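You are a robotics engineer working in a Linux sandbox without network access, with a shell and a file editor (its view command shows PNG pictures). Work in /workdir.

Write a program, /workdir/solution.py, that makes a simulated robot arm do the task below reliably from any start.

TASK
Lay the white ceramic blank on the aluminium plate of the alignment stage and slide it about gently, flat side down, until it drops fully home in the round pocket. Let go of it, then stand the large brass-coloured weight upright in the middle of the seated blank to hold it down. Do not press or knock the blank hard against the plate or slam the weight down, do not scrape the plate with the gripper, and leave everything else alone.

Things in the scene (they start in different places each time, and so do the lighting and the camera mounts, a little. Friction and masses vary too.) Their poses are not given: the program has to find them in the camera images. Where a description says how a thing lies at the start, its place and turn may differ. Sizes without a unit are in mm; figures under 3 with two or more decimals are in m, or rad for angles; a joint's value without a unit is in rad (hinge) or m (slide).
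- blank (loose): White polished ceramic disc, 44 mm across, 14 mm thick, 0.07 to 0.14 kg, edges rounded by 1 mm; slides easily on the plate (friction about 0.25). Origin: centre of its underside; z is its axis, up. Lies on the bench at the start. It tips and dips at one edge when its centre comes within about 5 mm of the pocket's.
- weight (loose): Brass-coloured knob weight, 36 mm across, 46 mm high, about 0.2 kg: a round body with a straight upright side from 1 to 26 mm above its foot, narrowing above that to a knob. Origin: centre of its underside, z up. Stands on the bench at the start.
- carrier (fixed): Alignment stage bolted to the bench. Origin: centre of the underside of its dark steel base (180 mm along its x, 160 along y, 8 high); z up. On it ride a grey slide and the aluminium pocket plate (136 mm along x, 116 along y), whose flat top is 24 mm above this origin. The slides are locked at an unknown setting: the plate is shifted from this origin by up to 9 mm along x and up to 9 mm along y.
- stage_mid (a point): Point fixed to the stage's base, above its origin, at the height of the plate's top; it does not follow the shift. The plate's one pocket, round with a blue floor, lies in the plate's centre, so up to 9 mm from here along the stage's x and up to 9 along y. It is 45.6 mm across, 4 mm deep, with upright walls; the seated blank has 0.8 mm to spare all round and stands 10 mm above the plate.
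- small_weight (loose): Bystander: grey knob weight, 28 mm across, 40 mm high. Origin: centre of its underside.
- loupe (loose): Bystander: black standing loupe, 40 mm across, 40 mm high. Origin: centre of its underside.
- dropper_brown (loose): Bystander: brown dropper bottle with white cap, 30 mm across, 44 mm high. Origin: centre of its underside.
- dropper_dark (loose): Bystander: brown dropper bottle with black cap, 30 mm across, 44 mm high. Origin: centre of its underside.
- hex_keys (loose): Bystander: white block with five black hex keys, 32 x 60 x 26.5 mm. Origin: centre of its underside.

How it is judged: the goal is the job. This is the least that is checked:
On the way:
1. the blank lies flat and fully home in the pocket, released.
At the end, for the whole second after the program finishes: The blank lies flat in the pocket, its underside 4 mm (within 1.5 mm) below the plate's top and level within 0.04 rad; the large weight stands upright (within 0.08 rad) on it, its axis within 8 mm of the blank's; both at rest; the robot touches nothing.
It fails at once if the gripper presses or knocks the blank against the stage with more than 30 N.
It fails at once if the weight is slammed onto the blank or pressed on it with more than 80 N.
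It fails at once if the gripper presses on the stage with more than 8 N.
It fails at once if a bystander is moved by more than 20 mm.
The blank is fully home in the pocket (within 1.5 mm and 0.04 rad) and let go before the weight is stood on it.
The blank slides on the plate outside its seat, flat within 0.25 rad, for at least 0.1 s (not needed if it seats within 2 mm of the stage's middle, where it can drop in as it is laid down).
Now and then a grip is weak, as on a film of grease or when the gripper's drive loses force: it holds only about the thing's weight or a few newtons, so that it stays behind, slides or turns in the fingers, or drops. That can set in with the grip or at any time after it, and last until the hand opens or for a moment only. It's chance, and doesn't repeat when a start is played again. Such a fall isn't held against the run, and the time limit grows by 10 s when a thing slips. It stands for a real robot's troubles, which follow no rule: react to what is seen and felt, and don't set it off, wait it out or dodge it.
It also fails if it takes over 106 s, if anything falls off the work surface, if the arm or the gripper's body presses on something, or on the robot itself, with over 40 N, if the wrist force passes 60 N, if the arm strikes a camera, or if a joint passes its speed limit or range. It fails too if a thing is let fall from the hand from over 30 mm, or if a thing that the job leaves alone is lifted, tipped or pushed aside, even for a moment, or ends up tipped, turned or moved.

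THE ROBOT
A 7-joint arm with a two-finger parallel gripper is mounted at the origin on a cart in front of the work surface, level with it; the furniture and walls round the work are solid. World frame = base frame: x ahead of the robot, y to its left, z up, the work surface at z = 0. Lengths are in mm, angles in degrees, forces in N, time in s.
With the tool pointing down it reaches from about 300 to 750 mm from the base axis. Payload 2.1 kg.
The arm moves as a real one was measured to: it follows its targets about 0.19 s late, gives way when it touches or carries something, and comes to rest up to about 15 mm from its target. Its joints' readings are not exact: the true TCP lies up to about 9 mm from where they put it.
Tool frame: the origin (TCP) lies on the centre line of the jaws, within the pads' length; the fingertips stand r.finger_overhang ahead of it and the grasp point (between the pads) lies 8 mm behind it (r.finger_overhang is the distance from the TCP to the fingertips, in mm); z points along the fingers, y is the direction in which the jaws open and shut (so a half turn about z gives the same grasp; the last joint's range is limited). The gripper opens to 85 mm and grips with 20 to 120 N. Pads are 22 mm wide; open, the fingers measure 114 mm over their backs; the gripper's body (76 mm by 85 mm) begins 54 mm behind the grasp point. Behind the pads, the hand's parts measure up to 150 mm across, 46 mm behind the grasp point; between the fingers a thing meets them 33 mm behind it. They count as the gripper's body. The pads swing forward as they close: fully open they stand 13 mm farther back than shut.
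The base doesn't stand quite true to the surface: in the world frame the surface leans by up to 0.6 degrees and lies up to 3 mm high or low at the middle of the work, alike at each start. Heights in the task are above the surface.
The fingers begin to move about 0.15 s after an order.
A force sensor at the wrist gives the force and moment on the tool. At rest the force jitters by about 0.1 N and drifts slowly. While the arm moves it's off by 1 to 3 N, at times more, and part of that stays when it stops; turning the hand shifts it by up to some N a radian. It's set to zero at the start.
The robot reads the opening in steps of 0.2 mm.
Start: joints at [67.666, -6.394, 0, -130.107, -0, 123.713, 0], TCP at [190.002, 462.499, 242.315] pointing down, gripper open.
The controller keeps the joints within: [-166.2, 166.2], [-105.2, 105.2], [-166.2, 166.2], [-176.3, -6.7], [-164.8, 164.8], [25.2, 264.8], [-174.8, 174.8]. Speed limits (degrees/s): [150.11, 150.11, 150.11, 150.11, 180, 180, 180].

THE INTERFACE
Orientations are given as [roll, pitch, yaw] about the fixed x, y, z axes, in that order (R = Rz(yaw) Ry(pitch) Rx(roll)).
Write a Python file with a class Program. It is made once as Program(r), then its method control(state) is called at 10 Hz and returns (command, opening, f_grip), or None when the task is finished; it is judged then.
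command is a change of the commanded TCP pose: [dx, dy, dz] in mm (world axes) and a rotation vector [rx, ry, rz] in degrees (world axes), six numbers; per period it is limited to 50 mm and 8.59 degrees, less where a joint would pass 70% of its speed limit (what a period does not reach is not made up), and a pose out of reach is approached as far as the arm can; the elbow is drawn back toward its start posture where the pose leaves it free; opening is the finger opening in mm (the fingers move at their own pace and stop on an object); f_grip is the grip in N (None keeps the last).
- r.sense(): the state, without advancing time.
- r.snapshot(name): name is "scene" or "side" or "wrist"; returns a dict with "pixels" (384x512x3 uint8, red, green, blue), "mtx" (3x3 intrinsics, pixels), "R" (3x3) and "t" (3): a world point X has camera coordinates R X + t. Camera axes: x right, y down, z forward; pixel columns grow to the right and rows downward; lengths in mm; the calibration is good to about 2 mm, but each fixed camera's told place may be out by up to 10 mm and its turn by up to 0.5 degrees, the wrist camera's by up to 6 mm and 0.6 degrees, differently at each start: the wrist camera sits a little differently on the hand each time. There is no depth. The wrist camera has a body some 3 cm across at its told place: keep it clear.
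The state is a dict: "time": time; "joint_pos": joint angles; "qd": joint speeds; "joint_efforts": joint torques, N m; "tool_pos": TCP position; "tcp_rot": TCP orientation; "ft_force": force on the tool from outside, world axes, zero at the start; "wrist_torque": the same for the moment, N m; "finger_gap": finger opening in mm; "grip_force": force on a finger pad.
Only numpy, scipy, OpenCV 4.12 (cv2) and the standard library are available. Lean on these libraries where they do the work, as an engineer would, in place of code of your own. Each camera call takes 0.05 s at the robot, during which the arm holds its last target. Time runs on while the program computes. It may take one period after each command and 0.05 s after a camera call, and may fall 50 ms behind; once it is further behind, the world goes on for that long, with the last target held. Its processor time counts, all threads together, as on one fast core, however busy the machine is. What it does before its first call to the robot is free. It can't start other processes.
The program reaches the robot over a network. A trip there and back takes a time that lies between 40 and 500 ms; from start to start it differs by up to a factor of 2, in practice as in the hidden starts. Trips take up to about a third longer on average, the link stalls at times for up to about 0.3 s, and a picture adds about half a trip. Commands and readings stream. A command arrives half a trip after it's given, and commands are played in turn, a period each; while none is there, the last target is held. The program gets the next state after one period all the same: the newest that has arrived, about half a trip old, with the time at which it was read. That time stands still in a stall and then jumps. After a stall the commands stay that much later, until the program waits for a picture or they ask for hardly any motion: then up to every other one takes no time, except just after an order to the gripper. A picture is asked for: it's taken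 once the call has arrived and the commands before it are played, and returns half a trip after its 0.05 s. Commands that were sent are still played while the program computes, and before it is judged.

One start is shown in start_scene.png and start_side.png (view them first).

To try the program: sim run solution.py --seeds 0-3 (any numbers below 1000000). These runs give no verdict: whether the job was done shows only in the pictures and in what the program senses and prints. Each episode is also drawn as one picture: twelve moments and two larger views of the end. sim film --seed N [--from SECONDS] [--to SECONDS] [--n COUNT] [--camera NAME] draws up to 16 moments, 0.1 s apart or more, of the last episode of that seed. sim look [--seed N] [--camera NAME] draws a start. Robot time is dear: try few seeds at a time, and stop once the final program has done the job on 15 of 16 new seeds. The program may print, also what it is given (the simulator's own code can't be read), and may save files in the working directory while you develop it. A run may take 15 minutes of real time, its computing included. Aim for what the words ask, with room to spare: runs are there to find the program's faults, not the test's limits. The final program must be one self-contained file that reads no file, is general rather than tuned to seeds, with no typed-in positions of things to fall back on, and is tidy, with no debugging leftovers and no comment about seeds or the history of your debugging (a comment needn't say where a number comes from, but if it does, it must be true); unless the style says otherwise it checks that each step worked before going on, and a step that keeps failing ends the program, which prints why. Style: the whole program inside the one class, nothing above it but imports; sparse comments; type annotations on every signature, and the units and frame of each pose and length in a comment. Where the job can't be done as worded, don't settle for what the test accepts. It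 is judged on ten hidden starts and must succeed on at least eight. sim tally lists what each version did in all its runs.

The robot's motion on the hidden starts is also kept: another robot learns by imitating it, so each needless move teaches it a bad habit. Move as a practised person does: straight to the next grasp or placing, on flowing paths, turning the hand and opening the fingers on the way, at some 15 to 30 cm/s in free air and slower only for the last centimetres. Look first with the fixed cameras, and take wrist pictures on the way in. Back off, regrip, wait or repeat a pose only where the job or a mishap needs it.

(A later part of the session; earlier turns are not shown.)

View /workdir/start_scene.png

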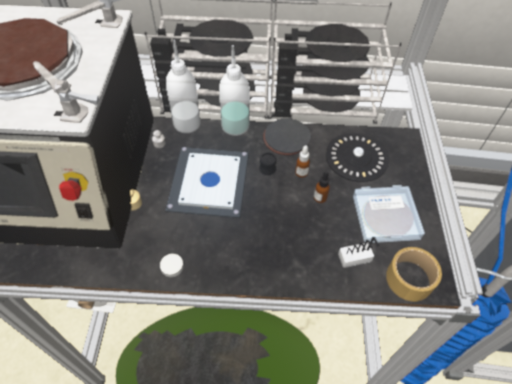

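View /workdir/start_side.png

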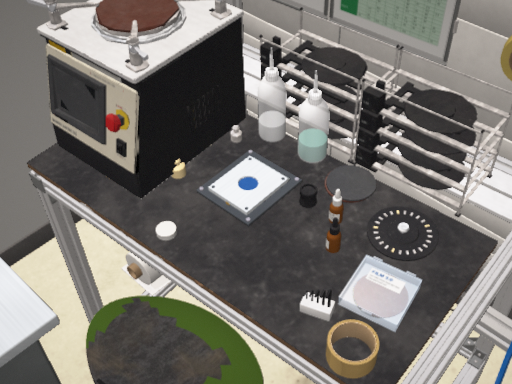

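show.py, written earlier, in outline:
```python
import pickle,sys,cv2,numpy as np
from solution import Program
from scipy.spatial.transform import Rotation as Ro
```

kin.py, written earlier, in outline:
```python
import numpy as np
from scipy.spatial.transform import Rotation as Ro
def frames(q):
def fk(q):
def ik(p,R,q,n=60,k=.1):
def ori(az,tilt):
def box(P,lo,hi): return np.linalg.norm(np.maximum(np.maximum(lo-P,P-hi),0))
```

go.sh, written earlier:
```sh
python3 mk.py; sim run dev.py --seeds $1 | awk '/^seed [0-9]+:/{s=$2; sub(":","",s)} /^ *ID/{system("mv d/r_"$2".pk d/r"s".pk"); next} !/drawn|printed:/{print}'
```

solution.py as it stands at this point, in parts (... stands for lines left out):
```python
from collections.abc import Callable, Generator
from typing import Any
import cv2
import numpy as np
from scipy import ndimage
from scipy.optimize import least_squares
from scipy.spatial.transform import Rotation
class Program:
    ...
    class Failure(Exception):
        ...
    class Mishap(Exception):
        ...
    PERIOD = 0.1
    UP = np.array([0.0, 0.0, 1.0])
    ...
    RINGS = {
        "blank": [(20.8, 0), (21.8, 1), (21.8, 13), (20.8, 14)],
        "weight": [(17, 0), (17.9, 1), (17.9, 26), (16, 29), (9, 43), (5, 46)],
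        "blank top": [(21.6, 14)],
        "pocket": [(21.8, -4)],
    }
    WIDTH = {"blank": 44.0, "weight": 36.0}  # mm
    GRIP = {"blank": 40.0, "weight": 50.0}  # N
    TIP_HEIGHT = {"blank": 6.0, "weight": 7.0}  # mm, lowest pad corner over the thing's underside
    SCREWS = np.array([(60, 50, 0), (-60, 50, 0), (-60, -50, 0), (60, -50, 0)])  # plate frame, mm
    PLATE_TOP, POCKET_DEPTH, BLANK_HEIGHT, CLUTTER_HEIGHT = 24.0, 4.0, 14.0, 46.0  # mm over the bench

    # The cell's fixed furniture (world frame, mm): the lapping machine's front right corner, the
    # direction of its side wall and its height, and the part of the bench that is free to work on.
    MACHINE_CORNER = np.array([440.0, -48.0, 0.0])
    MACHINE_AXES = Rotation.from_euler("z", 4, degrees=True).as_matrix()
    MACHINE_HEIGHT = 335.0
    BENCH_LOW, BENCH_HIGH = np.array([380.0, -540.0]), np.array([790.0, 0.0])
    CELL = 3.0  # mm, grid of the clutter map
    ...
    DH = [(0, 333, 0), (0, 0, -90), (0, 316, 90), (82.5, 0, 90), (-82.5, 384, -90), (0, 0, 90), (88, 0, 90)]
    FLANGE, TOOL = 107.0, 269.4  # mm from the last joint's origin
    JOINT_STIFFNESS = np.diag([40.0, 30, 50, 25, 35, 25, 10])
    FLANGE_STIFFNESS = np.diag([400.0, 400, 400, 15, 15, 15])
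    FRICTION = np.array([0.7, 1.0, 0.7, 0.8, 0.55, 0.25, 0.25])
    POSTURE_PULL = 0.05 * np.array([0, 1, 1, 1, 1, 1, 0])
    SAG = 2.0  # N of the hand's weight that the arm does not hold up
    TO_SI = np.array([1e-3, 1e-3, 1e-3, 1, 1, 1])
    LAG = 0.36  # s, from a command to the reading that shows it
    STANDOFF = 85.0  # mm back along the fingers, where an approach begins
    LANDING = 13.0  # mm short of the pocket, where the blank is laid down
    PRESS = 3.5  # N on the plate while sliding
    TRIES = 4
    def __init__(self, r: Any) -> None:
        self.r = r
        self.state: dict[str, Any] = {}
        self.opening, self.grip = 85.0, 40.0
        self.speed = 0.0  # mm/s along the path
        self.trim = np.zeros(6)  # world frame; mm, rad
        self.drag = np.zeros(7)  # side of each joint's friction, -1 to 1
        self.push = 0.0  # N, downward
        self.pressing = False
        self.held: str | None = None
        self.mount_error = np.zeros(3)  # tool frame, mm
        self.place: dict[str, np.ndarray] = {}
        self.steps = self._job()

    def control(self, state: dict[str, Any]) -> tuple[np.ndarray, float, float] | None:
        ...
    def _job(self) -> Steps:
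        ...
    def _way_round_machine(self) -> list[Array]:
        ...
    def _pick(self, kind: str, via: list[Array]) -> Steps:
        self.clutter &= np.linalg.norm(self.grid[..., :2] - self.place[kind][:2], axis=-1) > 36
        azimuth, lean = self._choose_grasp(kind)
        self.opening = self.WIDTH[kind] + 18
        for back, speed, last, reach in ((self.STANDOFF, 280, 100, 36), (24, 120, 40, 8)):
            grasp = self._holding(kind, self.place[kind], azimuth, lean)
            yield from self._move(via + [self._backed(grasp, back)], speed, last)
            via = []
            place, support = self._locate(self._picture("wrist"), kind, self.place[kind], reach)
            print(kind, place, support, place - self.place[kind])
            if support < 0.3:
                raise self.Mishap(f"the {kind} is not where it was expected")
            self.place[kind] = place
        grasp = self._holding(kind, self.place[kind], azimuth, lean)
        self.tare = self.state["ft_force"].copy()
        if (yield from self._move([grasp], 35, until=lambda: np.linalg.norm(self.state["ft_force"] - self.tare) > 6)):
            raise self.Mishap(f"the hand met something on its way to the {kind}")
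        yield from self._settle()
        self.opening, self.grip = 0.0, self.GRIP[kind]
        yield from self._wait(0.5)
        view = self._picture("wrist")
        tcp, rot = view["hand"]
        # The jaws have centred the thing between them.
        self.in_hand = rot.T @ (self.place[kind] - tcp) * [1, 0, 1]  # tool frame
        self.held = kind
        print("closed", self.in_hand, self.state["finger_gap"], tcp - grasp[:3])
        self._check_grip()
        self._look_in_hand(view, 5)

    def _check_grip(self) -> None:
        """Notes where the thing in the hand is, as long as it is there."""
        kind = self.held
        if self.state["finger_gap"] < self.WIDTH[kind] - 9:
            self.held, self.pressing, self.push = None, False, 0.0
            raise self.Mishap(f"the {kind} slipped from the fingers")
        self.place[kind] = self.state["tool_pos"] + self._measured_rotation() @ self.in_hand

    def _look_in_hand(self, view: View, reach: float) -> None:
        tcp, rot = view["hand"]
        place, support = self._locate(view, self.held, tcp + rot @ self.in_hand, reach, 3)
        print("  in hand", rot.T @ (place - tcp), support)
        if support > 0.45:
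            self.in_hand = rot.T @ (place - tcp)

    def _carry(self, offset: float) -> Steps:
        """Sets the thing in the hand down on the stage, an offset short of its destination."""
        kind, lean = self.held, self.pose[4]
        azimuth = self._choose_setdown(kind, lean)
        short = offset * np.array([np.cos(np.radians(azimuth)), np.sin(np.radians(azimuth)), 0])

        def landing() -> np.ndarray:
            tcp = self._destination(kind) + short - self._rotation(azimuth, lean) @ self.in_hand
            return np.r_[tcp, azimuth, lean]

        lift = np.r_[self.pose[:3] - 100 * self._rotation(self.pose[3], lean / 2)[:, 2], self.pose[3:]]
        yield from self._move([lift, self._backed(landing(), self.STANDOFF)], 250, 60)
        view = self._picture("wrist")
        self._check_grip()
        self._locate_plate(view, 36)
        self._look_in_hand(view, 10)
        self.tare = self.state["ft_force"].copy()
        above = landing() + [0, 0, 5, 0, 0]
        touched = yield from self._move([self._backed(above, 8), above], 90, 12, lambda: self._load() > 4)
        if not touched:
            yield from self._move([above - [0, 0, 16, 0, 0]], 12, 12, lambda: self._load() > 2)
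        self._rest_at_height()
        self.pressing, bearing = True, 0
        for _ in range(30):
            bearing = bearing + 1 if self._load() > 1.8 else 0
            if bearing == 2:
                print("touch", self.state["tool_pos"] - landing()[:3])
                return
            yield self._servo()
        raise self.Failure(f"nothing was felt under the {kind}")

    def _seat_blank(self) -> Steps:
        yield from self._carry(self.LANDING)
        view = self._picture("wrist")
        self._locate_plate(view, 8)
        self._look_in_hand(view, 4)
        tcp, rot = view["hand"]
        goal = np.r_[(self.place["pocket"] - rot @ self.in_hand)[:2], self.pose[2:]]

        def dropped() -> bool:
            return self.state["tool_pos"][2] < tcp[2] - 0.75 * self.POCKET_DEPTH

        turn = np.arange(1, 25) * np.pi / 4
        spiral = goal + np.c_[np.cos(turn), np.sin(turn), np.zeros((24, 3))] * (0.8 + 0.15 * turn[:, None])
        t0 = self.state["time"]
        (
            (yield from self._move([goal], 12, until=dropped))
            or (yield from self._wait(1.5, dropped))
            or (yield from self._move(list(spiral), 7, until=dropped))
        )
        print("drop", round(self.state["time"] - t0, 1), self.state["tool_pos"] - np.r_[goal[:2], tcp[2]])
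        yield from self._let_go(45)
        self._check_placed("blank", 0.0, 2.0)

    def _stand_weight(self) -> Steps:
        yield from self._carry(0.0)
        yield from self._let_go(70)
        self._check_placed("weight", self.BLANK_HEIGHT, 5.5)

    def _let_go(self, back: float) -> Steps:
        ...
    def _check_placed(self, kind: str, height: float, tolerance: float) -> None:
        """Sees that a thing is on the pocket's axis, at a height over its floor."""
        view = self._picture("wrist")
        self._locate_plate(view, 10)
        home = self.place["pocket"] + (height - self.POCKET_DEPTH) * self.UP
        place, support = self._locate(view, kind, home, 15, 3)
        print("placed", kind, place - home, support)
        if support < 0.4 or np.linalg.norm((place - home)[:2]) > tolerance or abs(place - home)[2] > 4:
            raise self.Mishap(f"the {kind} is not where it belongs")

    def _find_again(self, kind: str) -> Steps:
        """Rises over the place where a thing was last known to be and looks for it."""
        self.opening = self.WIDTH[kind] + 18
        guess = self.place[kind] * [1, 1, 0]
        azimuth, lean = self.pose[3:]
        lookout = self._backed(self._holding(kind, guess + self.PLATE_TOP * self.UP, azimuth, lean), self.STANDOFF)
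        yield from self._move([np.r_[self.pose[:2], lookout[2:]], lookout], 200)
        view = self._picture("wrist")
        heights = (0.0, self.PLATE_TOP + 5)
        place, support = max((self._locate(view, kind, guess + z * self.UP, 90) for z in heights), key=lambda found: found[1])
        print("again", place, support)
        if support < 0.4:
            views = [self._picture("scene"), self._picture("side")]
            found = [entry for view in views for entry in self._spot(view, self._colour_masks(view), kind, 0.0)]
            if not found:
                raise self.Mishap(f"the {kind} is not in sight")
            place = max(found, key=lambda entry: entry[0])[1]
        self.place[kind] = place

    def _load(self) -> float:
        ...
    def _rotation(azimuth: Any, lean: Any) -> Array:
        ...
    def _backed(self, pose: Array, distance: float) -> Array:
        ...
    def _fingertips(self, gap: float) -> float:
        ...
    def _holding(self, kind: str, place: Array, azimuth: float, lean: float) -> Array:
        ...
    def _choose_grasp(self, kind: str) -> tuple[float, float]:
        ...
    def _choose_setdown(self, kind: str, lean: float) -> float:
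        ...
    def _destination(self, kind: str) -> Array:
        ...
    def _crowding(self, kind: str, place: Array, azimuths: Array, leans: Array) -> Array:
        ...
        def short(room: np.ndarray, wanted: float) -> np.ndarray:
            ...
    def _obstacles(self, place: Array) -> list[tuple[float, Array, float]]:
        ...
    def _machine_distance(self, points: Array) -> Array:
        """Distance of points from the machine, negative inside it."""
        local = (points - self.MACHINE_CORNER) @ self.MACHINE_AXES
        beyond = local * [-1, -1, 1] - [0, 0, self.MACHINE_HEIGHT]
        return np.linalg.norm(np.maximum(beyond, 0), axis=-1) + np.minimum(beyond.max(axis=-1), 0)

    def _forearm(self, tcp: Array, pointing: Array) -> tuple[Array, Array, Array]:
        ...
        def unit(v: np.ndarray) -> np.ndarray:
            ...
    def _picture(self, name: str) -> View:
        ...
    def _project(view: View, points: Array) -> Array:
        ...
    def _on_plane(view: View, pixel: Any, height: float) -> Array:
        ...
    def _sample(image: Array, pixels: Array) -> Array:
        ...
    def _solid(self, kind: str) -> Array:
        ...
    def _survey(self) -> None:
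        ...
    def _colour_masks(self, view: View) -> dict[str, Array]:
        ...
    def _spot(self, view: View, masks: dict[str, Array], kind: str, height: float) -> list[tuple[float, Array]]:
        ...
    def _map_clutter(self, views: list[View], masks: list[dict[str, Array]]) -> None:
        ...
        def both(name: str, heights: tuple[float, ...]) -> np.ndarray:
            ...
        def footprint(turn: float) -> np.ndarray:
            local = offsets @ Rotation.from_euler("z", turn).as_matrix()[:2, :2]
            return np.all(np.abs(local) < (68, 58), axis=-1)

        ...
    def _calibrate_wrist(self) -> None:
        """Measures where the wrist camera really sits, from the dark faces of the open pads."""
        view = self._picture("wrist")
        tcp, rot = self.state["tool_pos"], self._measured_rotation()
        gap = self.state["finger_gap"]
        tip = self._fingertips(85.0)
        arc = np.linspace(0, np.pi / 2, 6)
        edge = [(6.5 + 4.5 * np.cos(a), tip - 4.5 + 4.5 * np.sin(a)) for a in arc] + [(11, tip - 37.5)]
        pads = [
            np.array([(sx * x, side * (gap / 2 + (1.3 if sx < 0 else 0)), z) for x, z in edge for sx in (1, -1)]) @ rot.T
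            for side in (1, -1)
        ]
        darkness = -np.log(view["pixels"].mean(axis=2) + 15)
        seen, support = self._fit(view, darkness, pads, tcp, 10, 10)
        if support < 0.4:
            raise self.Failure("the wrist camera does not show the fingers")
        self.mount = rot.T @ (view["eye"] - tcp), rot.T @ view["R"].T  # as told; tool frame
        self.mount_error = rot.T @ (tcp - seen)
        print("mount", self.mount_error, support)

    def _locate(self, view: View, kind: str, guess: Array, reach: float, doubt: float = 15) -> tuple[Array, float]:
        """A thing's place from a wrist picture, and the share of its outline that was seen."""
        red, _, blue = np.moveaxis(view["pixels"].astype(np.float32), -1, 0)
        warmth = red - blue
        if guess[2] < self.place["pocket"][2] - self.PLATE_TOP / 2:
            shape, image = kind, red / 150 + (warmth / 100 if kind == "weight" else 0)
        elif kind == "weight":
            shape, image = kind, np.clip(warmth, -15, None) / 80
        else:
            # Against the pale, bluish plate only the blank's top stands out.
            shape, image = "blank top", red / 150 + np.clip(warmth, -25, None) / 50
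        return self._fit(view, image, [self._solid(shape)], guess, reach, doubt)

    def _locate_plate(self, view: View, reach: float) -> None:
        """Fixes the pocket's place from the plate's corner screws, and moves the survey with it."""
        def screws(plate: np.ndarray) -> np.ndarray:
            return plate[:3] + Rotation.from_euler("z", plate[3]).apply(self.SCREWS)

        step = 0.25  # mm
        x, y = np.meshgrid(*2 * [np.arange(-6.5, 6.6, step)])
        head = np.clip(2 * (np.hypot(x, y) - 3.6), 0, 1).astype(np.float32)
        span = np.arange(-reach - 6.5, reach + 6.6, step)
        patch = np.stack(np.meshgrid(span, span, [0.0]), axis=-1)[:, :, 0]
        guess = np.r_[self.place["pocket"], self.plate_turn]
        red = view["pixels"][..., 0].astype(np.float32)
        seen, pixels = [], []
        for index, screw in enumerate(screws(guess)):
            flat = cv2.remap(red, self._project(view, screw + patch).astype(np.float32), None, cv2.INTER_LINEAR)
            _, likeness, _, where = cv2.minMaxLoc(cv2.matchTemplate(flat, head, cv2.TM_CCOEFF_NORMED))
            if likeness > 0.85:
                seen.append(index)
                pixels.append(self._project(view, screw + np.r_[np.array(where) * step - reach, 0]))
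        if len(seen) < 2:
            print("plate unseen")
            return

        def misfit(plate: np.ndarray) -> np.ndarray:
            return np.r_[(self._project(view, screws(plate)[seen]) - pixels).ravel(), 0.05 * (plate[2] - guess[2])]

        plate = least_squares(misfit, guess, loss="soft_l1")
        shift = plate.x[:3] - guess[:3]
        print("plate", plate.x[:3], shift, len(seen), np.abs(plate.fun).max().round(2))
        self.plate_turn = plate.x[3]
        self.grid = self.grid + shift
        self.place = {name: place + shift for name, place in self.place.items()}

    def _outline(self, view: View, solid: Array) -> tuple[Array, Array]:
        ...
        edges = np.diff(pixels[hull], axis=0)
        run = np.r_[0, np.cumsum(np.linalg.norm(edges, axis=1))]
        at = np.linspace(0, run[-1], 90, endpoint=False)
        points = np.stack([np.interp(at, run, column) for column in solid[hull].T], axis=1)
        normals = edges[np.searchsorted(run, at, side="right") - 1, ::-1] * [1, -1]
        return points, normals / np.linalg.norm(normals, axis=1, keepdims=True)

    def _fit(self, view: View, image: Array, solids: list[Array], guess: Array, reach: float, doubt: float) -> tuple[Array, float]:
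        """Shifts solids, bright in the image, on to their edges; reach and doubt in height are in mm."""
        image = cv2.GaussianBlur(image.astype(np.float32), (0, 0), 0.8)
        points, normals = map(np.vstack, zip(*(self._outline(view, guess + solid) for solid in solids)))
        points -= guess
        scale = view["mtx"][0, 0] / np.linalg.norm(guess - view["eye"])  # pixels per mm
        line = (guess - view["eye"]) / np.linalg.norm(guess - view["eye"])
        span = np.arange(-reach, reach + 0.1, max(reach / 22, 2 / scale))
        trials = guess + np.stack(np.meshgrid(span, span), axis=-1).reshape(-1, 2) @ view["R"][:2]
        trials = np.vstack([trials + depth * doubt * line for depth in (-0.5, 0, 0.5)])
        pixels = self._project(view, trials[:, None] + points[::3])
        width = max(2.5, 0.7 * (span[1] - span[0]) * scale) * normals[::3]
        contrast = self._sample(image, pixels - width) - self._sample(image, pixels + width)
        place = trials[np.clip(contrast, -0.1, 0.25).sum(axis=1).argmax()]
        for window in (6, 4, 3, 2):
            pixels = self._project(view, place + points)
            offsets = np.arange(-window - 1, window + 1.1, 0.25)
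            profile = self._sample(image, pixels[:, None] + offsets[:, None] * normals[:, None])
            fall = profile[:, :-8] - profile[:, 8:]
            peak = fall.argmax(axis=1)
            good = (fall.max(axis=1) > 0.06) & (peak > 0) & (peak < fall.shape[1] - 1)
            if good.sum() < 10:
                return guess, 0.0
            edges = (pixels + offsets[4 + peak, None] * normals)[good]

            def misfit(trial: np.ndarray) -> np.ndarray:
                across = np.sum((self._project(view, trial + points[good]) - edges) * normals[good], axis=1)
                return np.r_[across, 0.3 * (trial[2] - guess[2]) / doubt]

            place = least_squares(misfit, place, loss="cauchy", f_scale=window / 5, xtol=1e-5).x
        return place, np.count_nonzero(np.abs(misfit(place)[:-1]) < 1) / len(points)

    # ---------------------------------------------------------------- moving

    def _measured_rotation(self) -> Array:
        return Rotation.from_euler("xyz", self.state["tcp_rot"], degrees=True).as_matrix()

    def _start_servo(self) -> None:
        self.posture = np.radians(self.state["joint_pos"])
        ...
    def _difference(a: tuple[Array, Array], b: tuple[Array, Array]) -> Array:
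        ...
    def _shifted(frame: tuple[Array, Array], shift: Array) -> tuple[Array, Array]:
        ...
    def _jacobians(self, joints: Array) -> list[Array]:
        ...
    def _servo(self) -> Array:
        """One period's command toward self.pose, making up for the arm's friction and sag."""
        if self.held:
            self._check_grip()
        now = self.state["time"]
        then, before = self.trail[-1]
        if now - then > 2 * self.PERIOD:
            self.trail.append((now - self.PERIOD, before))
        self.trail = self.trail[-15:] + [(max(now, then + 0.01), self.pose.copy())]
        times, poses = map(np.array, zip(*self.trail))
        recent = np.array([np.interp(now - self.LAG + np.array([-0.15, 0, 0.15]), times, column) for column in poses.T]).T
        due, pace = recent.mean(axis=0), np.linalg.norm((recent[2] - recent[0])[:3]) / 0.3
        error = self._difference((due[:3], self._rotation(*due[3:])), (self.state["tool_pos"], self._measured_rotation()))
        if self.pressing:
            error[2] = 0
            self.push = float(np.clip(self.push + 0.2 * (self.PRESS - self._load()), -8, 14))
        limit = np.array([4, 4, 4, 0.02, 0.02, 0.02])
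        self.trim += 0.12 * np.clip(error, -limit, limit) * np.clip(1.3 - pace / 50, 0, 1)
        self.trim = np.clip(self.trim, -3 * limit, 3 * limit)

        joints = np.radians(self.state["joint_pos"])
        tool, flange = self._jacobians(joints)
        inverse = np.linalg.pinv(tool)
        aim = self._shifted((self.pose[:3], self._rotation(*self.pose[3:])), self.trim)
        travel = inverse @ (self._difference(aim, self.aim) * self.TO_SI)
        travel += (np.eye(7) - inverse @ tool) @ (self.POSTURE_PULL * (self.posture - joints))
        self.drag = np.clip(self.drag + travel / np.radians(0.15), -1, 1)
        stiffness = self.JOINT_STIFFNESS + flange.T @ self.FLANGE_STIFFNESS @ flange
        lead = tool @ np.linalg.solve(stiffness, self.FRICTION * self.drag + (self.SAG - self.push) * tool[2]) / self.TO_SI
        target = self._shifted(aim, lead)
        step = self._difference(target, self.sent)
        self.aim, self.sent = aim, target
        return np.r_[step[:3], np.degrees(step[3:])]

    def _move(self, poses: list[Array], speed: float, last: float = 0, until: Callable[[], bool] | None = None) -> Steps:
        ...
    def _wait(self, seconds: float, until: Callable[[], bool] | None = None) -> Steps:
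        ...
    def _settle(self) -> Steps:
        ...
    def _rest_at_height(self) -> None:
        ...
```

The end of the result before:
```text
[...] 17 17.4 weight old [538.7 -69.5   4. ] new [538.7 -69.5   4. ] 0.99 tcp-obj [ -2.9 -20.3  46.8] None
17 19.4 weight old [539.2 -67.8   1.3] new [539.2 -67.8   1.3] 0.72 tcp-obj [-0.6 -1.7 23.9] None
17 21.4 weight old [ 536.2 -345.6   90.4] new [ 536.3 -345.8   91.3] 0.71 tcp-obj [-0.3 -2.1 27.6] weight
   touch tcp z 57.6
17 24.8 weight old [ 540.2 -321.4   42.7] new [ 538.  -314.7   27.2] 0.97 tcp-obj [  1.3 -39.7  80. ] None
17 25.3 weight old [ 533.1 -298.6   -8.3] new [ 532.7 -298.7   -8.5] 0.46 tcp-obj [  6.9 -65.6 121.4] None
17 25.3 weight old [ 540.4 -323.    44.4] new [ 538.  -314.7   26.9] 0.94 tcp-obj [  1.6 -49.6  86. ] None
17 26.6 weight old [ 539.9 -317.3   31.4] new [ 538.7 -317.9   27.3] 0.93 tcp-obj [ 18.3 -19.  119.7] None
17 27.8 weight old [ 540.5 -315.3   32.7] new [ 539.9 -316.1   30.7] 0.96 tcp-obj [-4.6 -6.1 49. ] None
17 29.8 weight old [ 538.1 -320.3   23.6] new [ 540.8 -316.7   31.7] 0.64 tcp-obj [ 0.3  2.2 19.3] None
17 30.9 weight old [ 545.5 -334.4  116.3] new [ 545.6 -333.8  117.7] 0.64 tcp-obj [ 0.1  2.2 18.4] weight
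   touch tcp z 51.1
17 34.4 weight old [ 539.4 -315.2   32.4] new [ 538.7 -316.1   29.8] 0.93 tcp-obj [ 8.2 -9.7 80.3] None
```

```bash
cd /workdir; cat > ed.py <<'E'
s=open('solution.py').read()
def rep(a,b):
    global s
    assert s.count(a)==1,(s.count(a),a)
    s=s.replace(a,b)
def between(a,b,new):
    global s
    i=s.index(a);j=s.index(b,i);s=s[:i]+new+s[j:]
def save(): open('solution.py','w').write(s)
E
python3 - <<'E'
from ed import *
rep('{"blank": 6.0, "weight": 7.0}','{"blank": 5.4, "weight": 5.0}')
rep('''            place, support = self._locate(self._picture("wrist"), kind, self.place[kind], reach)
''','''            place, support = self._locate_resting(self._picture("wrist"), kind, self.place[kind], reach)
''')
rep("self._look_in_hand(view, 5)","self._look_in_hand(view, 5, 0.0)")
rep("self._look_in_hand(view, 10)","self._look_in_hand(view, 10, 3.0)")
rep("        self._look_in_hand(view, 4)\n","")
between("    def _look_in_hand","    def _carry",'''    def _look_in_hand(self, view: View, reach: float, least: float) -> None:
        """Takes over how the thing sits in the hand if it differs by more than least (mm)."""
        tcp, rot = view["hand"]
        place, support = self._locate(view, self.held, tcp + rot @ self.in_hand, reach)
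        seen = rot.T @ (place - tcp)
        print("  in hand", seen, support)
        if support > 0.5 and np.linalg.norm(seen - self.in_hand) > least:
            self.in_hand = seen

''')
between("        t0 = self.state","    def _stand_weight",'''        t0 = self.state["time"]
        for search in (self._move([goal], 12, until=dropped), self._wait(1.5, dropped), self._move(list(spiral), 7, until=dropped)):
            yield from search
        home = dropped()
        print("drop", round(self.state["time"] - t0, 1), self.state["tool_pos"] - np.r_[goal[:2], tcp[2]])
        yield from self._let_go(45)
        if not home:
            raise self.Mishap("the blank did not drop into the pocket")
        self._check_placed("blank", 0.0, 1.8)

''')
between('''        place, support = self._locate(view, kind, home''',"            raise",'''        place, support = self._locate(view, kind, home, 15, level=True)
        print("placed", kind, place - home, support)
        if support < 0.4 or np.linalg.norm(place - home) > tolerance:
''')
rep('''        place, support = max((self._locate(view, kind, guess + z * self.UP, 90) for z in heights), key=lambda found: found[1])
        print("again", place, support)
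        if support < 0.4:''','''        place, support = max((self._locate(view, kind, guess + z * self.UP, 80) for z in heights), key=lambda found: found[1])
        print("again", place, support)
        if support < 0.5:''')
rep("heights = (0.0, self.PLATE_TOP + 5)","heights = (0.0, self.place[\"pocket\"][2])")
rep("reach: float, doubt: float = 15) ->","reach: float, level: bool = False) ->")
rep("guess, reach, doubt)","guess, reach, level)")
rep("pads, tcp, 10, 10)","pads, tcp, 10, False)")
rep("reach: float, doubt: float) ->","reach: float, level: bool) ->")
rep("their edges; reach and doubt in height are in mm.","their edges, within reach (mm); level keeps the height.")
between("        line = (guess","        pixels = self._project(view, trials",'''        span = np.arange(-reach, reach + 0.1, max(reach / 22, 2 / scale))
        trials = guess + np.stack(np.meshgrid(span, span, [0.0]), axis=-1).reshape(-1, 3)
        free = np.array([1, 1, 0 if level else 1])
        if not level:
            line = (guess - view["eye"]) / np.linalg.norm(guess - view["eye"])
            trials = np.vstack([trials - 3 * line, trials + 3 * line])
''')
between("            def misfit(trial","    # ---------------------------------------------------------------- moving",'''            def misfit(shift: np.ndarray) -> np.ndarray:
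                across = (self._project(view, guess + shift * free + points[good]) - edges) * normals[good]
                return np.r_[across.sum(axis=1), np.full(16, 0.06 * shift[2])]

            fit = least_squares(misfit, place - guess, loss="cauchy", f_scale=window / 5, ftol=1e-4)
            place = guess + fit.x * free
        return place, np.count_nonzero(np.abs(fit.fun[:-16]) < 1) / len(points)

''')
rep("    def _locate_plate(",'''    def _locate_resting(self, view: View, kind: str, guess: Array, reach: float) -> tuple[Array, float]:
        """As _locate; a thing that rests on the plate takes its height from the plate's screws."""
        place, support = self._locate(view, kind, guess, reach)
        offset = Rotation.from_euler("z", -self.plate_turn).apply(place - self.place["pocket"])
        if np.any(np.abs(offset[:2]) > self.PLATE_HALF):
            return place, support
        self._locate_plate(view, 36)
        height = self.place["pocket"][2]
        if kind == "weight" and np.linalg.norm(offset[:2]) < self.WIDTH["blank"] / 2:
            height = self._destination(kind)[2]
        return self._locate(view, kind, self._on_plane(view, self._project(view, place), height), 6, level=True)

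    def _locate_plate(''')
rep("< (68, 58)","< self.PLATE_HALF")
rep("    SCREWS =","    PLATE_HALF = np.array([68.0, 58.0])  # plate frame, mm\n    SCREWS =")
rep("        self.grid = self.grid + shift\n","        self.grid, self.machine = self.grid + shift, self.machine + shift\n")
rep("(points - self.MACHINE_CORNER)","(points - self.machine)")
rep("        self.place: dict","        self.machine = self.MACHINE_CORNER\n        self.place: dict")
rep('''        due, pace = recent.mean(axis=0), np.linalg.norm((recent[2] - recent[0])[:3]) / 0.3
''','''        due, velocity = recent.mean(axis=0), (recent[2] - recent[0])[:3] / 0.3
        pace = np.linalg.norm(velocity)
''')
rep('''        if self.pressing:
''','''        # Along a fast path the error is mostly the link's delay.
        error[:3] -= velocity * (velocity @ error[:3]) / (pace**2 + 30**2)
        if self.pressing:
''')
rep("0.12 * np.clip(error, -limit, limit) * np.clip(1.3 - pace / 50, 0, 1)","0.14 * np.clip(error, -limit, limit) * np.clip(1.6 - pace / 90, 0, 1)")
save()
E
sh go.sh 13,16,6,1; python3 show.py 13,16
```

View /workdir/m2.png

```text
seed 13: ran (27.17 s, 0.32 s of it while the program computed)
  peaks (forces smoothed over 0.04 s; joint_speed as a share of its limit): {'wrist_N': 5.9, 'joint_speed': 0.47}
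    mount [-0.5  3.   2.4] 0.6722222222222223
    grasp blank [565.  -27.2   0. ] -90.0 45.0 806.7090439160916 0.0
    blank [563.5 -40.2   0.1] 0.4 [ -1.5 -13.    0.1]
    blank [564.1 -38.9  -0.1] 0.37777777777777777 [ 0.5  1.3 -0.2]
    closed [13.4  0.  14.5] 38.709 [ 0.1 -0.3  0.4]
      in hand [12.7 -0.3 16.4] 0.3
    plate [ 556.9 -350.7   18.1] [-2.8 -7.5 -5.9] 4 0.77
      in hand [14.1 -0.1 19.2] 0.7111111111111111
    touch [-0.7  1.  -0.3]
    plate [ 556.5 -349.8   18.3] [-0.4  0.9  0.2] 2 0.01
    drop 1.8 [ 0.3  1.4 -4. ]
    plate [ 556.6 -350.1   17.9] [ 0.1 -0.3 -0.4] 2 0.02
    placed blank [0.  0.6 0. ] 0.8888888888888888
    grasp weight [ 561.  -137.5   -6.1] -90.0 25.0 0.0 0.0
    weight [ 564.5 -140.9    3.8] 0.9888888888888889 [ 3.5 -3.5  9.8]
    weight [ 564.9 -139.2    4.2] 1.0 [0.4 1.8 0.5]
    closed [ 8.9  0.  16.4] 33.534 [ 0.4 -0.9  0.3]
      in hand [ 8.9 -0.4 18.2] 0.6444444444444445
    plate [ 558.1 -352.5   20.9] [ 1.5 -2.4  2.9] 3 0.29
      in hand [10.8  0.4 21.5] 0.8
    touch [-1.7  2.5  0.9]
    plate [ 557.9 -352.2   20.8] [-0.2  0.3 -0.1] 2 0.01
    placed weight [ 0.1 -0.   0. ] 0.9888888888888889
    Done: the blank is home and the weight stands on it.
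seed 16: ran (27.42 s, 0.4 s of it while the program computed)
  peaks (forces smoothed over 0.04 s; joint_speed as a share of its limit): {'wrist_N': 3.87, 'joint_speed': 0.31}
    mount [-3.2 -0.9  3.5] 0.6833333333333333
    grasp blank [ 546.3 -124.9    0. ] -90.0 25.0 0.0 0.0
    blank [ 538.4 -140.2    4.7] 1.0 [ -7.9 -15.4   4.7]
    blank [ 538.2 -138.7   -0.7] 1.0 [-0.2  1.5 -5.4]
    closed [ 8.9 -0.  13.9] 40.778999999999996 [-0.2 -0.1 -1.5]
      in hand [ 8.8  0.5 15.1] 0.7666666666666667
    plate [ 544.1 -337.    20.4] [ -8.6 -13.3  -3.6] 2 0.18
      in hand [ 7.7 -0.1 14.1] 0.7888888888888889
    touch [-0.8  1.2  0.3]
    plate [ 544.5 -334.8   20.4] [ 0.3  2.1 -0. ] 2 0.0
    drop 1.9 [-0.5  1.3 -4. ]
    plate [ 544.6 -335.3   20.8] [ 0.1 -0.5  0.4] 2 0.02
    placed blank [-0.5  1.3  0. ] 0.9888888888888889
    grasp weight [663.9 -42.5  -3.2] -90.0 45.0 1130.2924615109043 0.0
    weight [652.1 -59.7  -1.2] 1.0 [-11.8 -17.2   2. ]
    weight [652.1 -57.5  -2. ] 0.9111111111111111 [-0.   2.2 -0.8]
    closed [13.3  0.  14.1] 33.327 [ 0.2  0.6 -0.2]
      in hand [12.8 -0.4 15.1] 0.6111111111111112
    plate [ 543.6 -334.5   16.8] [-1.   0.8 -4. ] 3 1.19
      in hand [13.6  0.1 16.3] 0.7444444444444445
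    touch [-0.6  3.9  4.7]
    plate [ 542.9 -334.6   17. ] [-0.7 -0.1  0.2] 2 0.01
    placed weight [-1.4  3.7  0. ] 0.9666666666666667
    Done: the blank is home and the weight stands on it.
seed 6: ran (27.66 s, 0.18 s of it while the program computed)
  peaks (forces smoothed over 0.04 s; joint_speed as a share of its limit): {'wrist_N': 4.84, 'joint_speed': 0.43}
    mount [-0.6  2.1  5. ] 0.6722222222222223
    grasp blank [ 688.5 -233.3    0. ] -160.0 10.0 0.0 0.0
    blank [ 672.6 -254.1    3.6] 0.9444444444444444 [-15.9 -20.8   3.6]
    blank [ 672.2 -253.1   -0. ] 0.7222222222222222 [-0.4  1.  -3.6]
    closed [ 4.2  0.  14.2] 40.778999999999996 [ 0.8 -0.8 -1.1]
      in hand [ 9.2  1.6 21.2] 0.6555555555555556
    plate [ 535.3 -356.2   23.6] [-16.1 -18.1  -0.4] 2 0.02
      in hand [ 3.3  0.2 15. ] 0.7666666666666667
    touch [ 3.  -1.5  0.2]
    plate [ 535.4 -354.1   22. ] [ 0.1  2.1 -1.6] 2 0.08
    drop 2.0 [ 0.5  1.2 -4. ]
    plate [ 535.7 -354.7   22.5] [ 0.2 -0.6  0.4] 2 0.02
    placed blank [-0.7  1.5  0. ] 0.8777777777777778
    grasp weight [570.8 -51.6  -1.5] -100.0 45.0 920.5729496827239 0.0
    weight [559.6 -71.8   4.5] 0.9444444444444444 [-11.3 -20.2   6. ]
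    weight [560.1 -70.1   3.3] 0.9777777777777777 [ 0.5  1.7 -1.2]
    closed [12.2  0.  14.1] 33.12 [ 0.2 -0.2 -0.9]
      in hand [13.   0.  18.1] 0.7222222222222222
    plate [ 531.6 -355.6   17.3] [-4.1 -0.9 -5.1] 2 0.26
      in hand [14.4  0.6 20.5] 0.7555555555555555
    touch [-1.1  1.9  4.8]
    plate [ 531.4 -355.3   16.9] [-0.2  0.4 -0.4] 2 0.02
    placed weight [-1.9  1.5  0. ] 0.9555555555555556
    Done: the blank is home and the weight stands on it.
seed 1: ran (25.49 s, 0.28 s of it while the program computed)
  peaks (forces smoothed over 0.04 s; joint_speed as a share of its limit): {'wrist_N': 3.75, 'joint_speed': 0.34}
    mount [-2.9 -3.8  1.6] 0.6388888888888888
    grasp blank [603. -47.   0.] -100.0 45.0 81.82033631016489 0.0
    blank [597.  -55.3  -0.2] 0.5888888888888889 [-6.  -8.3 -0.2]
    blank [597.9 -53.2  -2.6] 0.5666666666666667 [ 0.9  2.1 -2.5]
    closed [13.3  0.  14.2] 39.951 [ 0.4 -0.3  0.1]
      in hand [15.   3.  21.7] 0.32222222222222224
    plate [ 581.2 -223.5   17.8] [-7.5 -5.1 -6.2] 4 1.31
      in hand [13.4  0.4 17.7] 0.6888888888888889
    touch [ 2.2  0.8 -0.4]
    plate [ 581.9 -222.    18.6] [0.7 1.4 0.8] 3 1.69
    drop 1.7 [-0.5  1.3 -3.8]
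    plate [ 582.1 -222.2   18.5] [ 0.1 -0.2 -0.1] 3 1.4
    placed blank [-0.9 -0.1  0. ] 0.9333333333333333
    grasp weight [692.1 -98.1  -5.5] -80.0 30.0 310.8607654774647 0.0
    weight [ 694.8 -101.1   -0.9] 0.9777777777777777 [ 2.7 -3.   4.6]
    weight [695.3 -99.2  -1.1] 0.9555555555555556 [ 0.4  1.9 -0.2]
    closed [10.7  0.  15.4] 33.741 [ 0.5 -0.4 -0.1]
      in hand [10.2 -0.3 15.7] 0.7222222222222222
    plate [ 583.5 -225.1   19.6] [ 1.5 -2.9  1.1] 3 0.67
      in hand [11.3  0.4 17.6] 0.7111111111111111
    touch [-1.7  3.   4.2]
    plate [ 583.3 -224.9   19.7] [-0.2  0.2  0.1] 3 0.75
    placed weight [-1.7  0.5  0. ] 0.9444444444444444
    Done: the blank is home and the weight stands on it.
4 run
```

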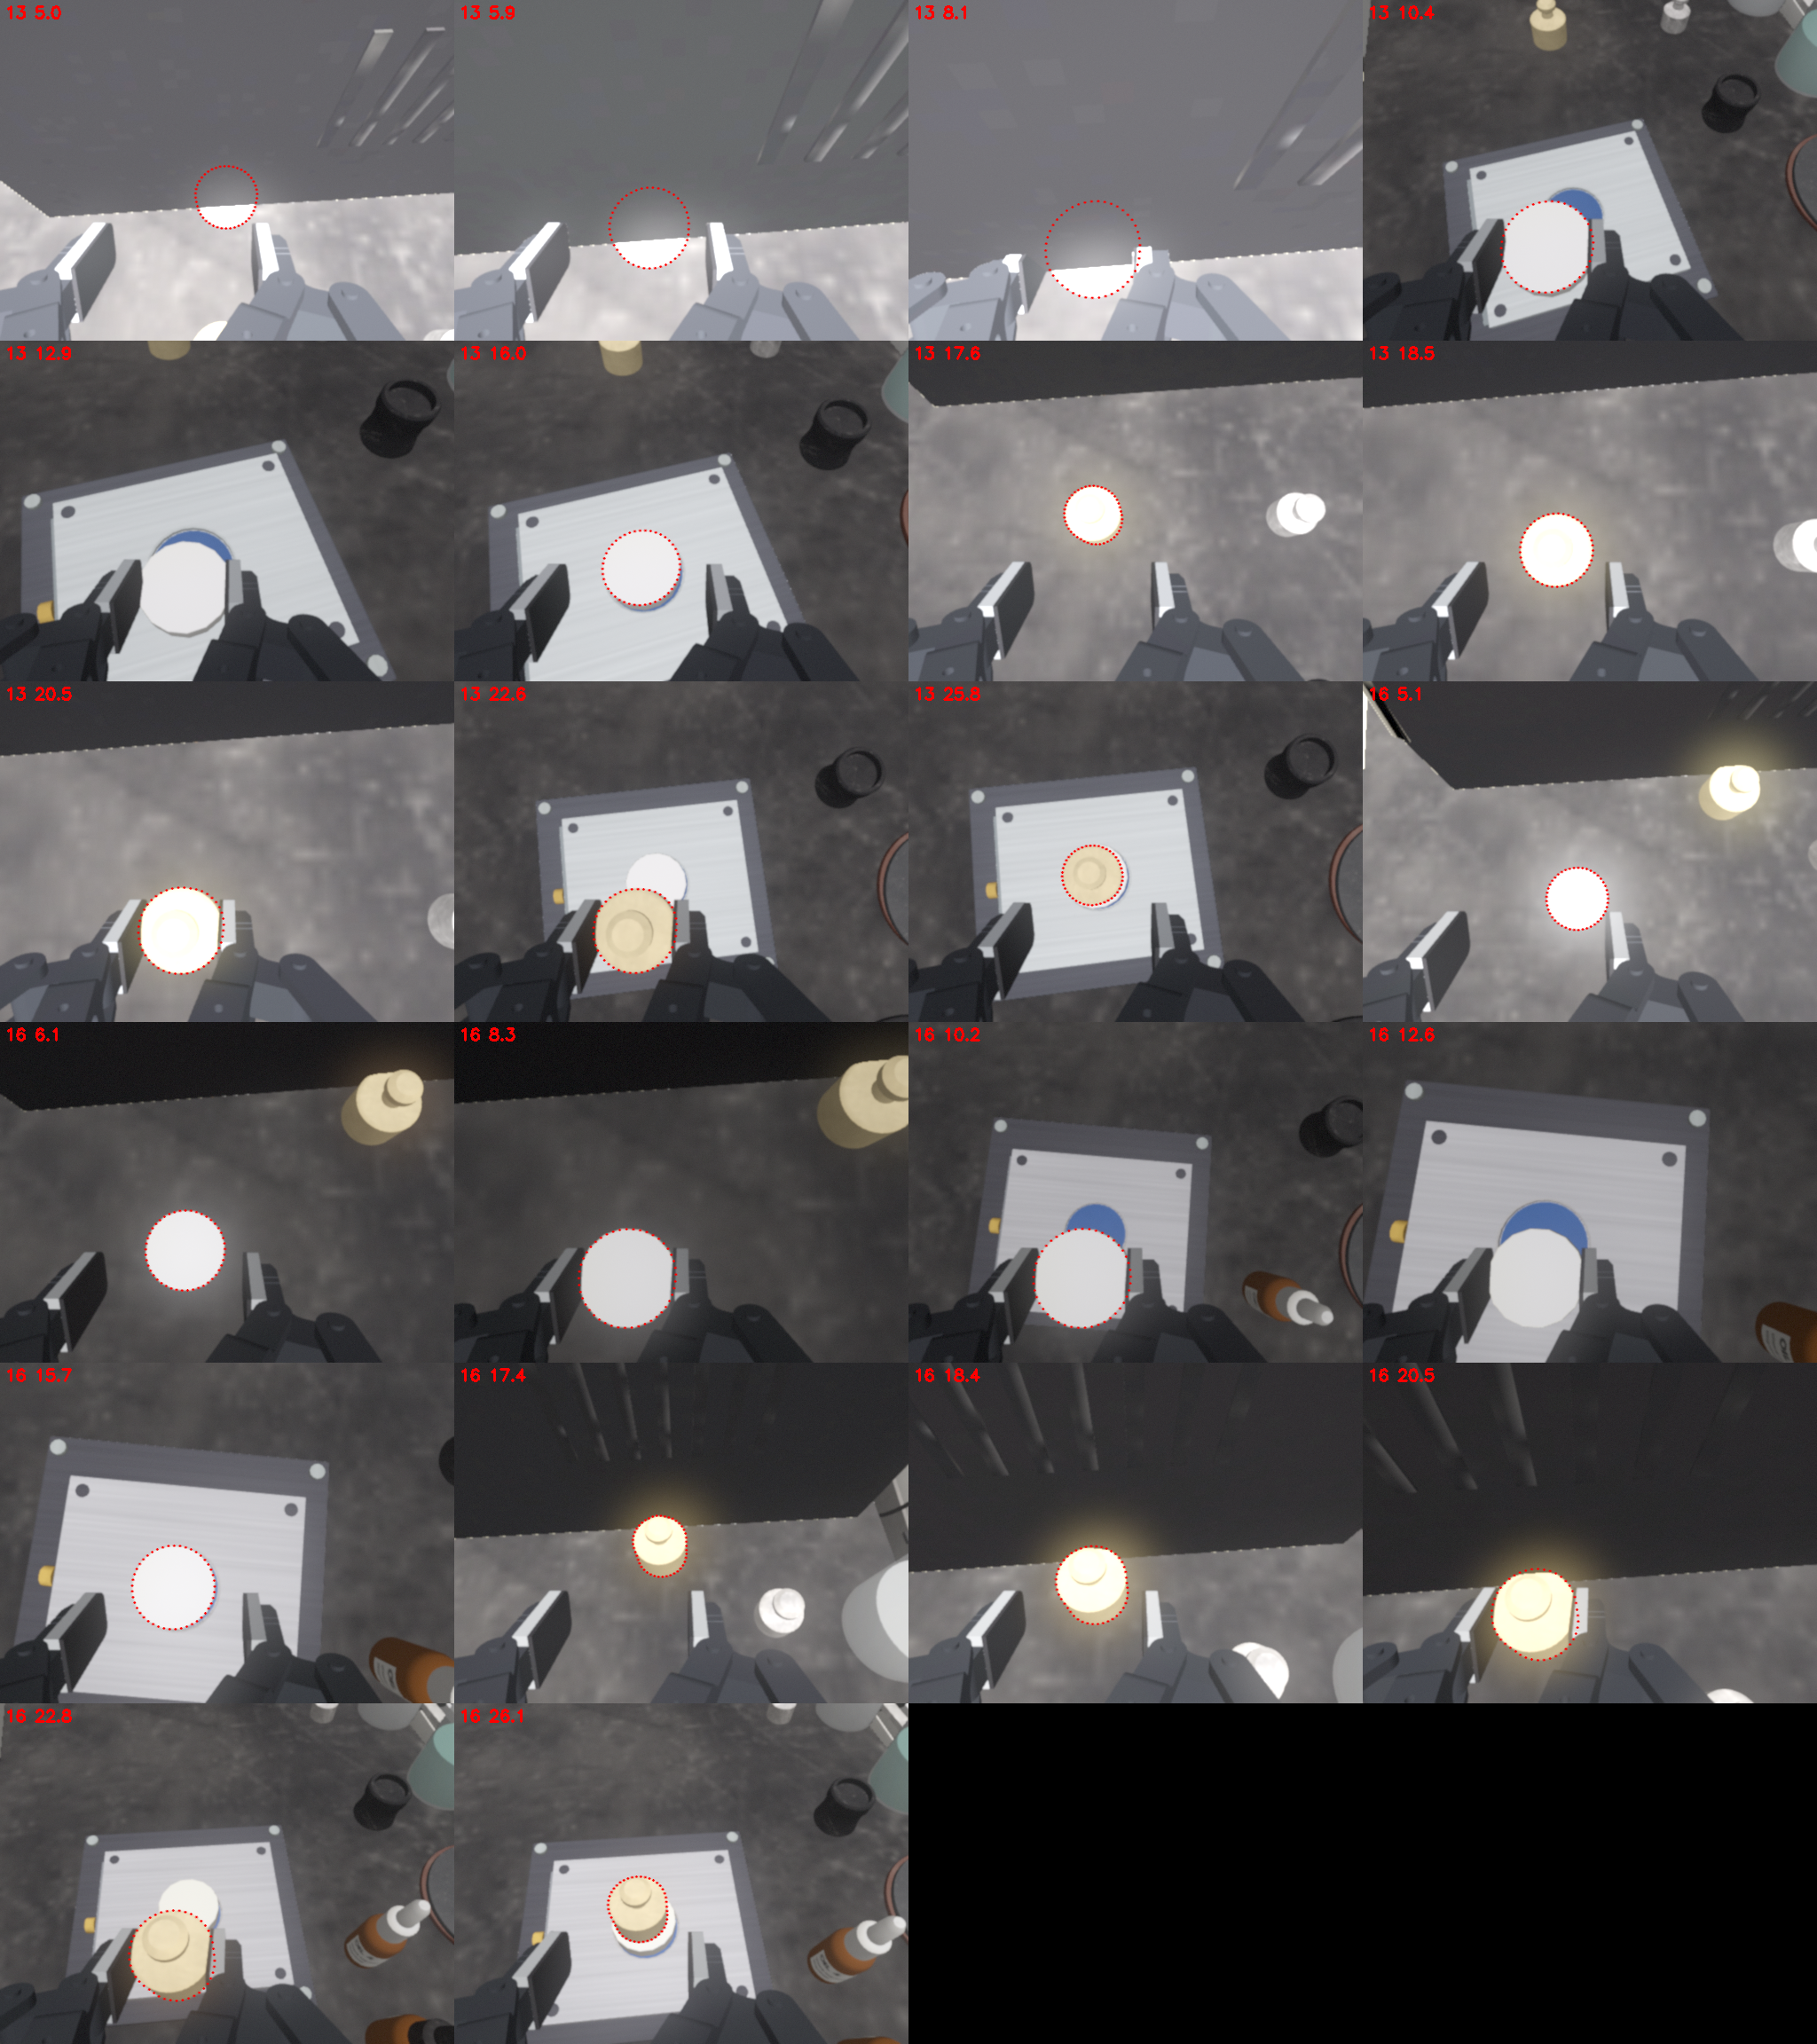

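```bash
cd /workdir; cat > bias.py <<'E'
from show import *
import kin
for s in map(int,sys.argv[1].split(',')):
    L=load(s);p=Program(None);last=None;looks=[];p.place={'pocket':np.array([0,0,22.])}
    pr=[]
    for x in L:
        if x[0]=='pic': v=x[2];t=x[3]['time']
        if x[0]=='st':
            if last is not None and x[9] and not last[9]: zc=x[1]['tool_pos'][2]
            if x[4]!=0 and last[4]==0 and looks: pr.append((looks,zc,x[1]['tool_pos'][2],t));looks=[]
            last=x
        if x[0]=='fit' and 'hand' in v and x[2][2]<9:
            so=x[1][0];kind='weight' if so[:,2].max()>20 else 'blank'
            pts,n=p._outline(v,x[3][0]+so);px=p._project(v,pts);r=v['pixels'][...,0].astype('f4')
            looks.append((kind,x[3][0][2],np.median(p._sample(r,px+5*n)),np.median(p._sample(r,px-3*n)),x[3][1]))
    pics=[(x[3]['time'],x[2]) for x in L if x[0]=='pic' and 'hand' in x[2]]
    fits=[x for x in L if x[0]=='fit' and x[4][1] is True]
    for looks,zc,zt,t in pr:
        kind=looks[0][0];f=[f for f in fits if (f[1][0][:,2].max()>20)==(kind=='weight')]
        if not f: continue
        surf=f[-1][2][2]+(4 if kind=='blank' else 0);true=zc-(zt-surf)
        print(s,kind,'true %.1f'%true,' | '.join('%+.1f out%3d in%3d s%.2f'%(z-true,o,i,su) for k,z,o,i,su in looks))
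    print('   clear',min((kin.clear(np.radians(x[1]['joint_pos'])),round(x[1]['time'],1)) for x in L if x[0]=='st'))
E
python3 bias.py 13,16,6,1; python3 show.py 16 22.5 25.3; sim film --seed 16 --from 17 --to 22 --n 6 --camera side
```

```text
13 blank true -3.7 +3.9 out124 in128 s0.40 | +3.6 out127 in132 s0.38 | +2.7 out138 in141 s0.30
13 weight true -2.1 +5.9 out169 in255 s0.99 | +6.4 out167 in255 s1.00 | +4.7 out158 in255 s0.64
   clear ((22, 7, (0, 0, 160, 45)), 7.0)
16 blank true -1.7 +6.4 out186 in255 s1.00 | +1.0 out107 in236 s1.00 | -0.1 out 85 in213 s0.77
16 weight true -6.8 +5.6 out128 in255 s1.00 | +4.9 out148 in255 s0.91 | +4.5 out131 in224 s0.61
   clear ((36, 5, (0, 80, -90, 42)), 7.5)
6 blank true -2.0 +5.6 out 99 in255 s0.94 | +2.0 out 72 in250 s0.72 | -5.8 out 65 in218 s0.66
6 weight true -5.3 +9.8 out186 in255 s0.94 | +8.5 out197 in255 s0.98 | +5.2 out128 in247 s0.72
   clear ((25, 5, (0, 85, -45, 45)), 6.0)
1 blank true -4.1 +3.9 out149 in234 s0.59 | +1.5 out 87 in169 s0.57 | -5.1 out 52 in166 s0.32
1 weight true -5.3 +4.4 out 91 in235 s0.98 | +4.2 out105 in255 s0.96 | +4.2 out 98 in254 s0.72
   clear ((32, 5, (0, 85, -45, 45)), 18.6)
pic wrist
22.8 [ 534.5 -389.7  104.4 -100.    45. ] [-0.6 -8.1  1.4] [-0.2 -0.7 -0.8] F [-0.2  0.5 -1.5] tr [ 2.  -0.3 -1.4] p0.0 g33.3/51
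22.9 [ 535.5 -383.3   98.1 -100.    45. ] [ -1.  -16.4   6.8] [-0.2 -0.8 -0.7] F [-0.3  0.8 -1.4] tr [ 1.8  0.3 -0.8] p0.0 g33.3/51
23.1 [ 536.5 -376.9   91.8 -100.    45. ] [ -1.2 -22.7  12.6] [-0.1 -0.8 -0.6] F [-0.2  0.7 -1.8] tr [ 1.6  0.8 -0.2] p0.0 g33.3/51
23.2 [ 537.5 -370.6   85.5 -100.    45. ] [ -1.6 -28.6  18.9] [-0.1 -0.9 -0.6] F [-0.1  0.3 -1.1] tr [1.4 1.4 0.2] p0.0 g33.3/51
23.3 [ 538.5 -364.2   79.3 -100.    45. ] [ -2.6 -30.9  23.4] [ 0.2 -0.7 -0.4] F [-0.2 -0.5  0.4] tr [1.2 1.8 0.5] p0.0 g33.3/51
23.4 [ 539.4 -357.8   73.  -100.    45. ] [ -3.  -32.2  25.7] [ 0.5 -0.4 -0.3] F [ 0.2 -0.2 -0.9] tr [1.1 2.1 0.7] p0.0 g33.3/51
23.5 [ 540.4 -351.4   66.7 -100.    45. ] [ -2.2 -31.7  25.8] [ 0.6 -0.2 -0.2] F [ 0.4  0.8 -0.3] tr [0.9 2.5 0.9] p0.0 g33.3/51
23.6 [ 541.3 -345.9   61.3 -100.    45. ] [ -1.1 -29.5  24.4] [ 0.6  0.  -0. ] F [-0.3 -0.2 -1. ] tr [0.6 2.8 1. ] p0.0 g33.3/51
23.6 [ 542.  -341.5   56.9 -100.    45. ] [ -0.6 -29.   24.6] [0.6 0.2 0.1] F [-0.   0.  -1.4] tr [0.3 3.  1.1] p0.0 g33.3/51
23.8 [ 542.6 -338.2   53.6 -100.    45. ] [  0.6 -22.7  19.6] [0.5 0.3 0.2] F [-0.7  0.9 -1.4] tr [-0.   3.2  1.2] p0.0 g33.3/51
23.9 [ 542.9 -336.1   51.5 -100.    45. ] [  0.9 -18.4  15.9] [0.4 0.4 0.2] F [ 0.3  1.1 -1.5] tr [-0.4  3.4  1.2] p0.0 g33.3/51
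24.0 [ 542.9 -336.1   50.3 -100.    45. ] [  1.1 -12.7  11.8] [0.4 0.4 0.3] F [-0.1  0.8 -0.5] tr [-0.8  3.6  1.3] p0.0 g33.3/51
24.1 [ 542.9 -336.1   49.1 -100.    45. ] [ 1.2 -7.8  8.5] [0.3 0.5 0.3] F [-0.1  1.2 -1.5] tr [-1.1  3.8  1.3] p0.0 g33.3/51
24.2 [ 542.9 -336.1   47.9 -100.    45. ] [ 1.  -2.7  5.2] [0.2 0.5 0.4] F [-0.4  1.1 -1.2] tr [-1.3  3.9  1.4] p0.0 g33.3/51
24.3 [ 542.9 -336.1   46.7 -100.    45. ] [0.9 1.7 4.5] [0.2 0.5 0.5] F [ 0.2  0.9 -0.5] tr [-1.4  3.5  1.3] p0.0 g33.3/52
24.3 [ 542.9 -336.1   45.5 -100.    45. ] [0.7 2.6 5.7] [0.1 0.5 0.5] F [0.3 0.9 0.2] tr [-1.5  3.1  1.2] p0.0 g33.3/52
24.5 [ 542.9 -336.1   51.2 -100.    45. ] [-0.1  3.6  0. ] [-0.1  0.4  0.5] F [0.  0.4 0.8] tr [-1.5  2.6  1.2] p0.2 g33.3/52
24.6 [ 542.3 -332.2   51.2 -100.    45. ] [0. 0. 0.] [-0.3  0.4  0.5] F [0.3 0.7 1.7] tr [-1.4  2.1  1.2] p0.0 g33.3/52
24.7 [ 542.3 -332.2   51.2 -100.    45. ] [-0.3  0.  -0. ] [-0.3  0.4  0.5] F [0.5 0.9 3. ] tr [-1.3  1.5  1.2] p0.0 g33.3/52
24.7 [ 542.3 -332.2   51.2 -100.    45. ] [-0.3 -0.  -0.1] [-0.3  0.3  0.5] F [0.7 1.1 3.4] tr [-1.1  1.   1.2] p0.0 g33.3/52
24.9 [ 542.3 -332.2   51.2 -100.    45. ] [-0.4 -0.1  0. ] [-0.2  0.3  0.5] F [-0.1  1.1  1.5] tr [-1.   0.7  1.2] p0.0 g33.3/52
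25.0 [ 541.6 -336.4   55.4 -100.    45. ] [ 0.2  4.1 -4.4] [-0.3  0.2  0.4] F [-0.   0.8  0.4] tr [-0.9  0.5  1.2] p0.0 g36.8/0
25.1 [ 540.1 -344.7   63.9 -100.    45. ] [  0.9  13.2 -13.2] [-0.2  0.2  0.3] F [-0.3  1.   0.3] tr [-0.7  0.3  1.3] p0.0 g51.3/0
25.2 [ 538.2 -355.2   74.5 -100.    45. ] [  2.6  23.4 -23.7] [-0.2  0.2  0.2] F [-0.3  0.9  0.5] tr [-0.5  0.1  1.5] p0.0 g54.0/0
25.3 [ 536.6 -364.6   84.1 -100.    45. ] [  4.1  32.4 -33.3] [-0.2  0.2  0.2] F [-0.5  1.1  0.4] tr [-0.4 -0.   1.7] p0.0 g54.0/0
picture: /workdir/pics/part_0_16.png
```

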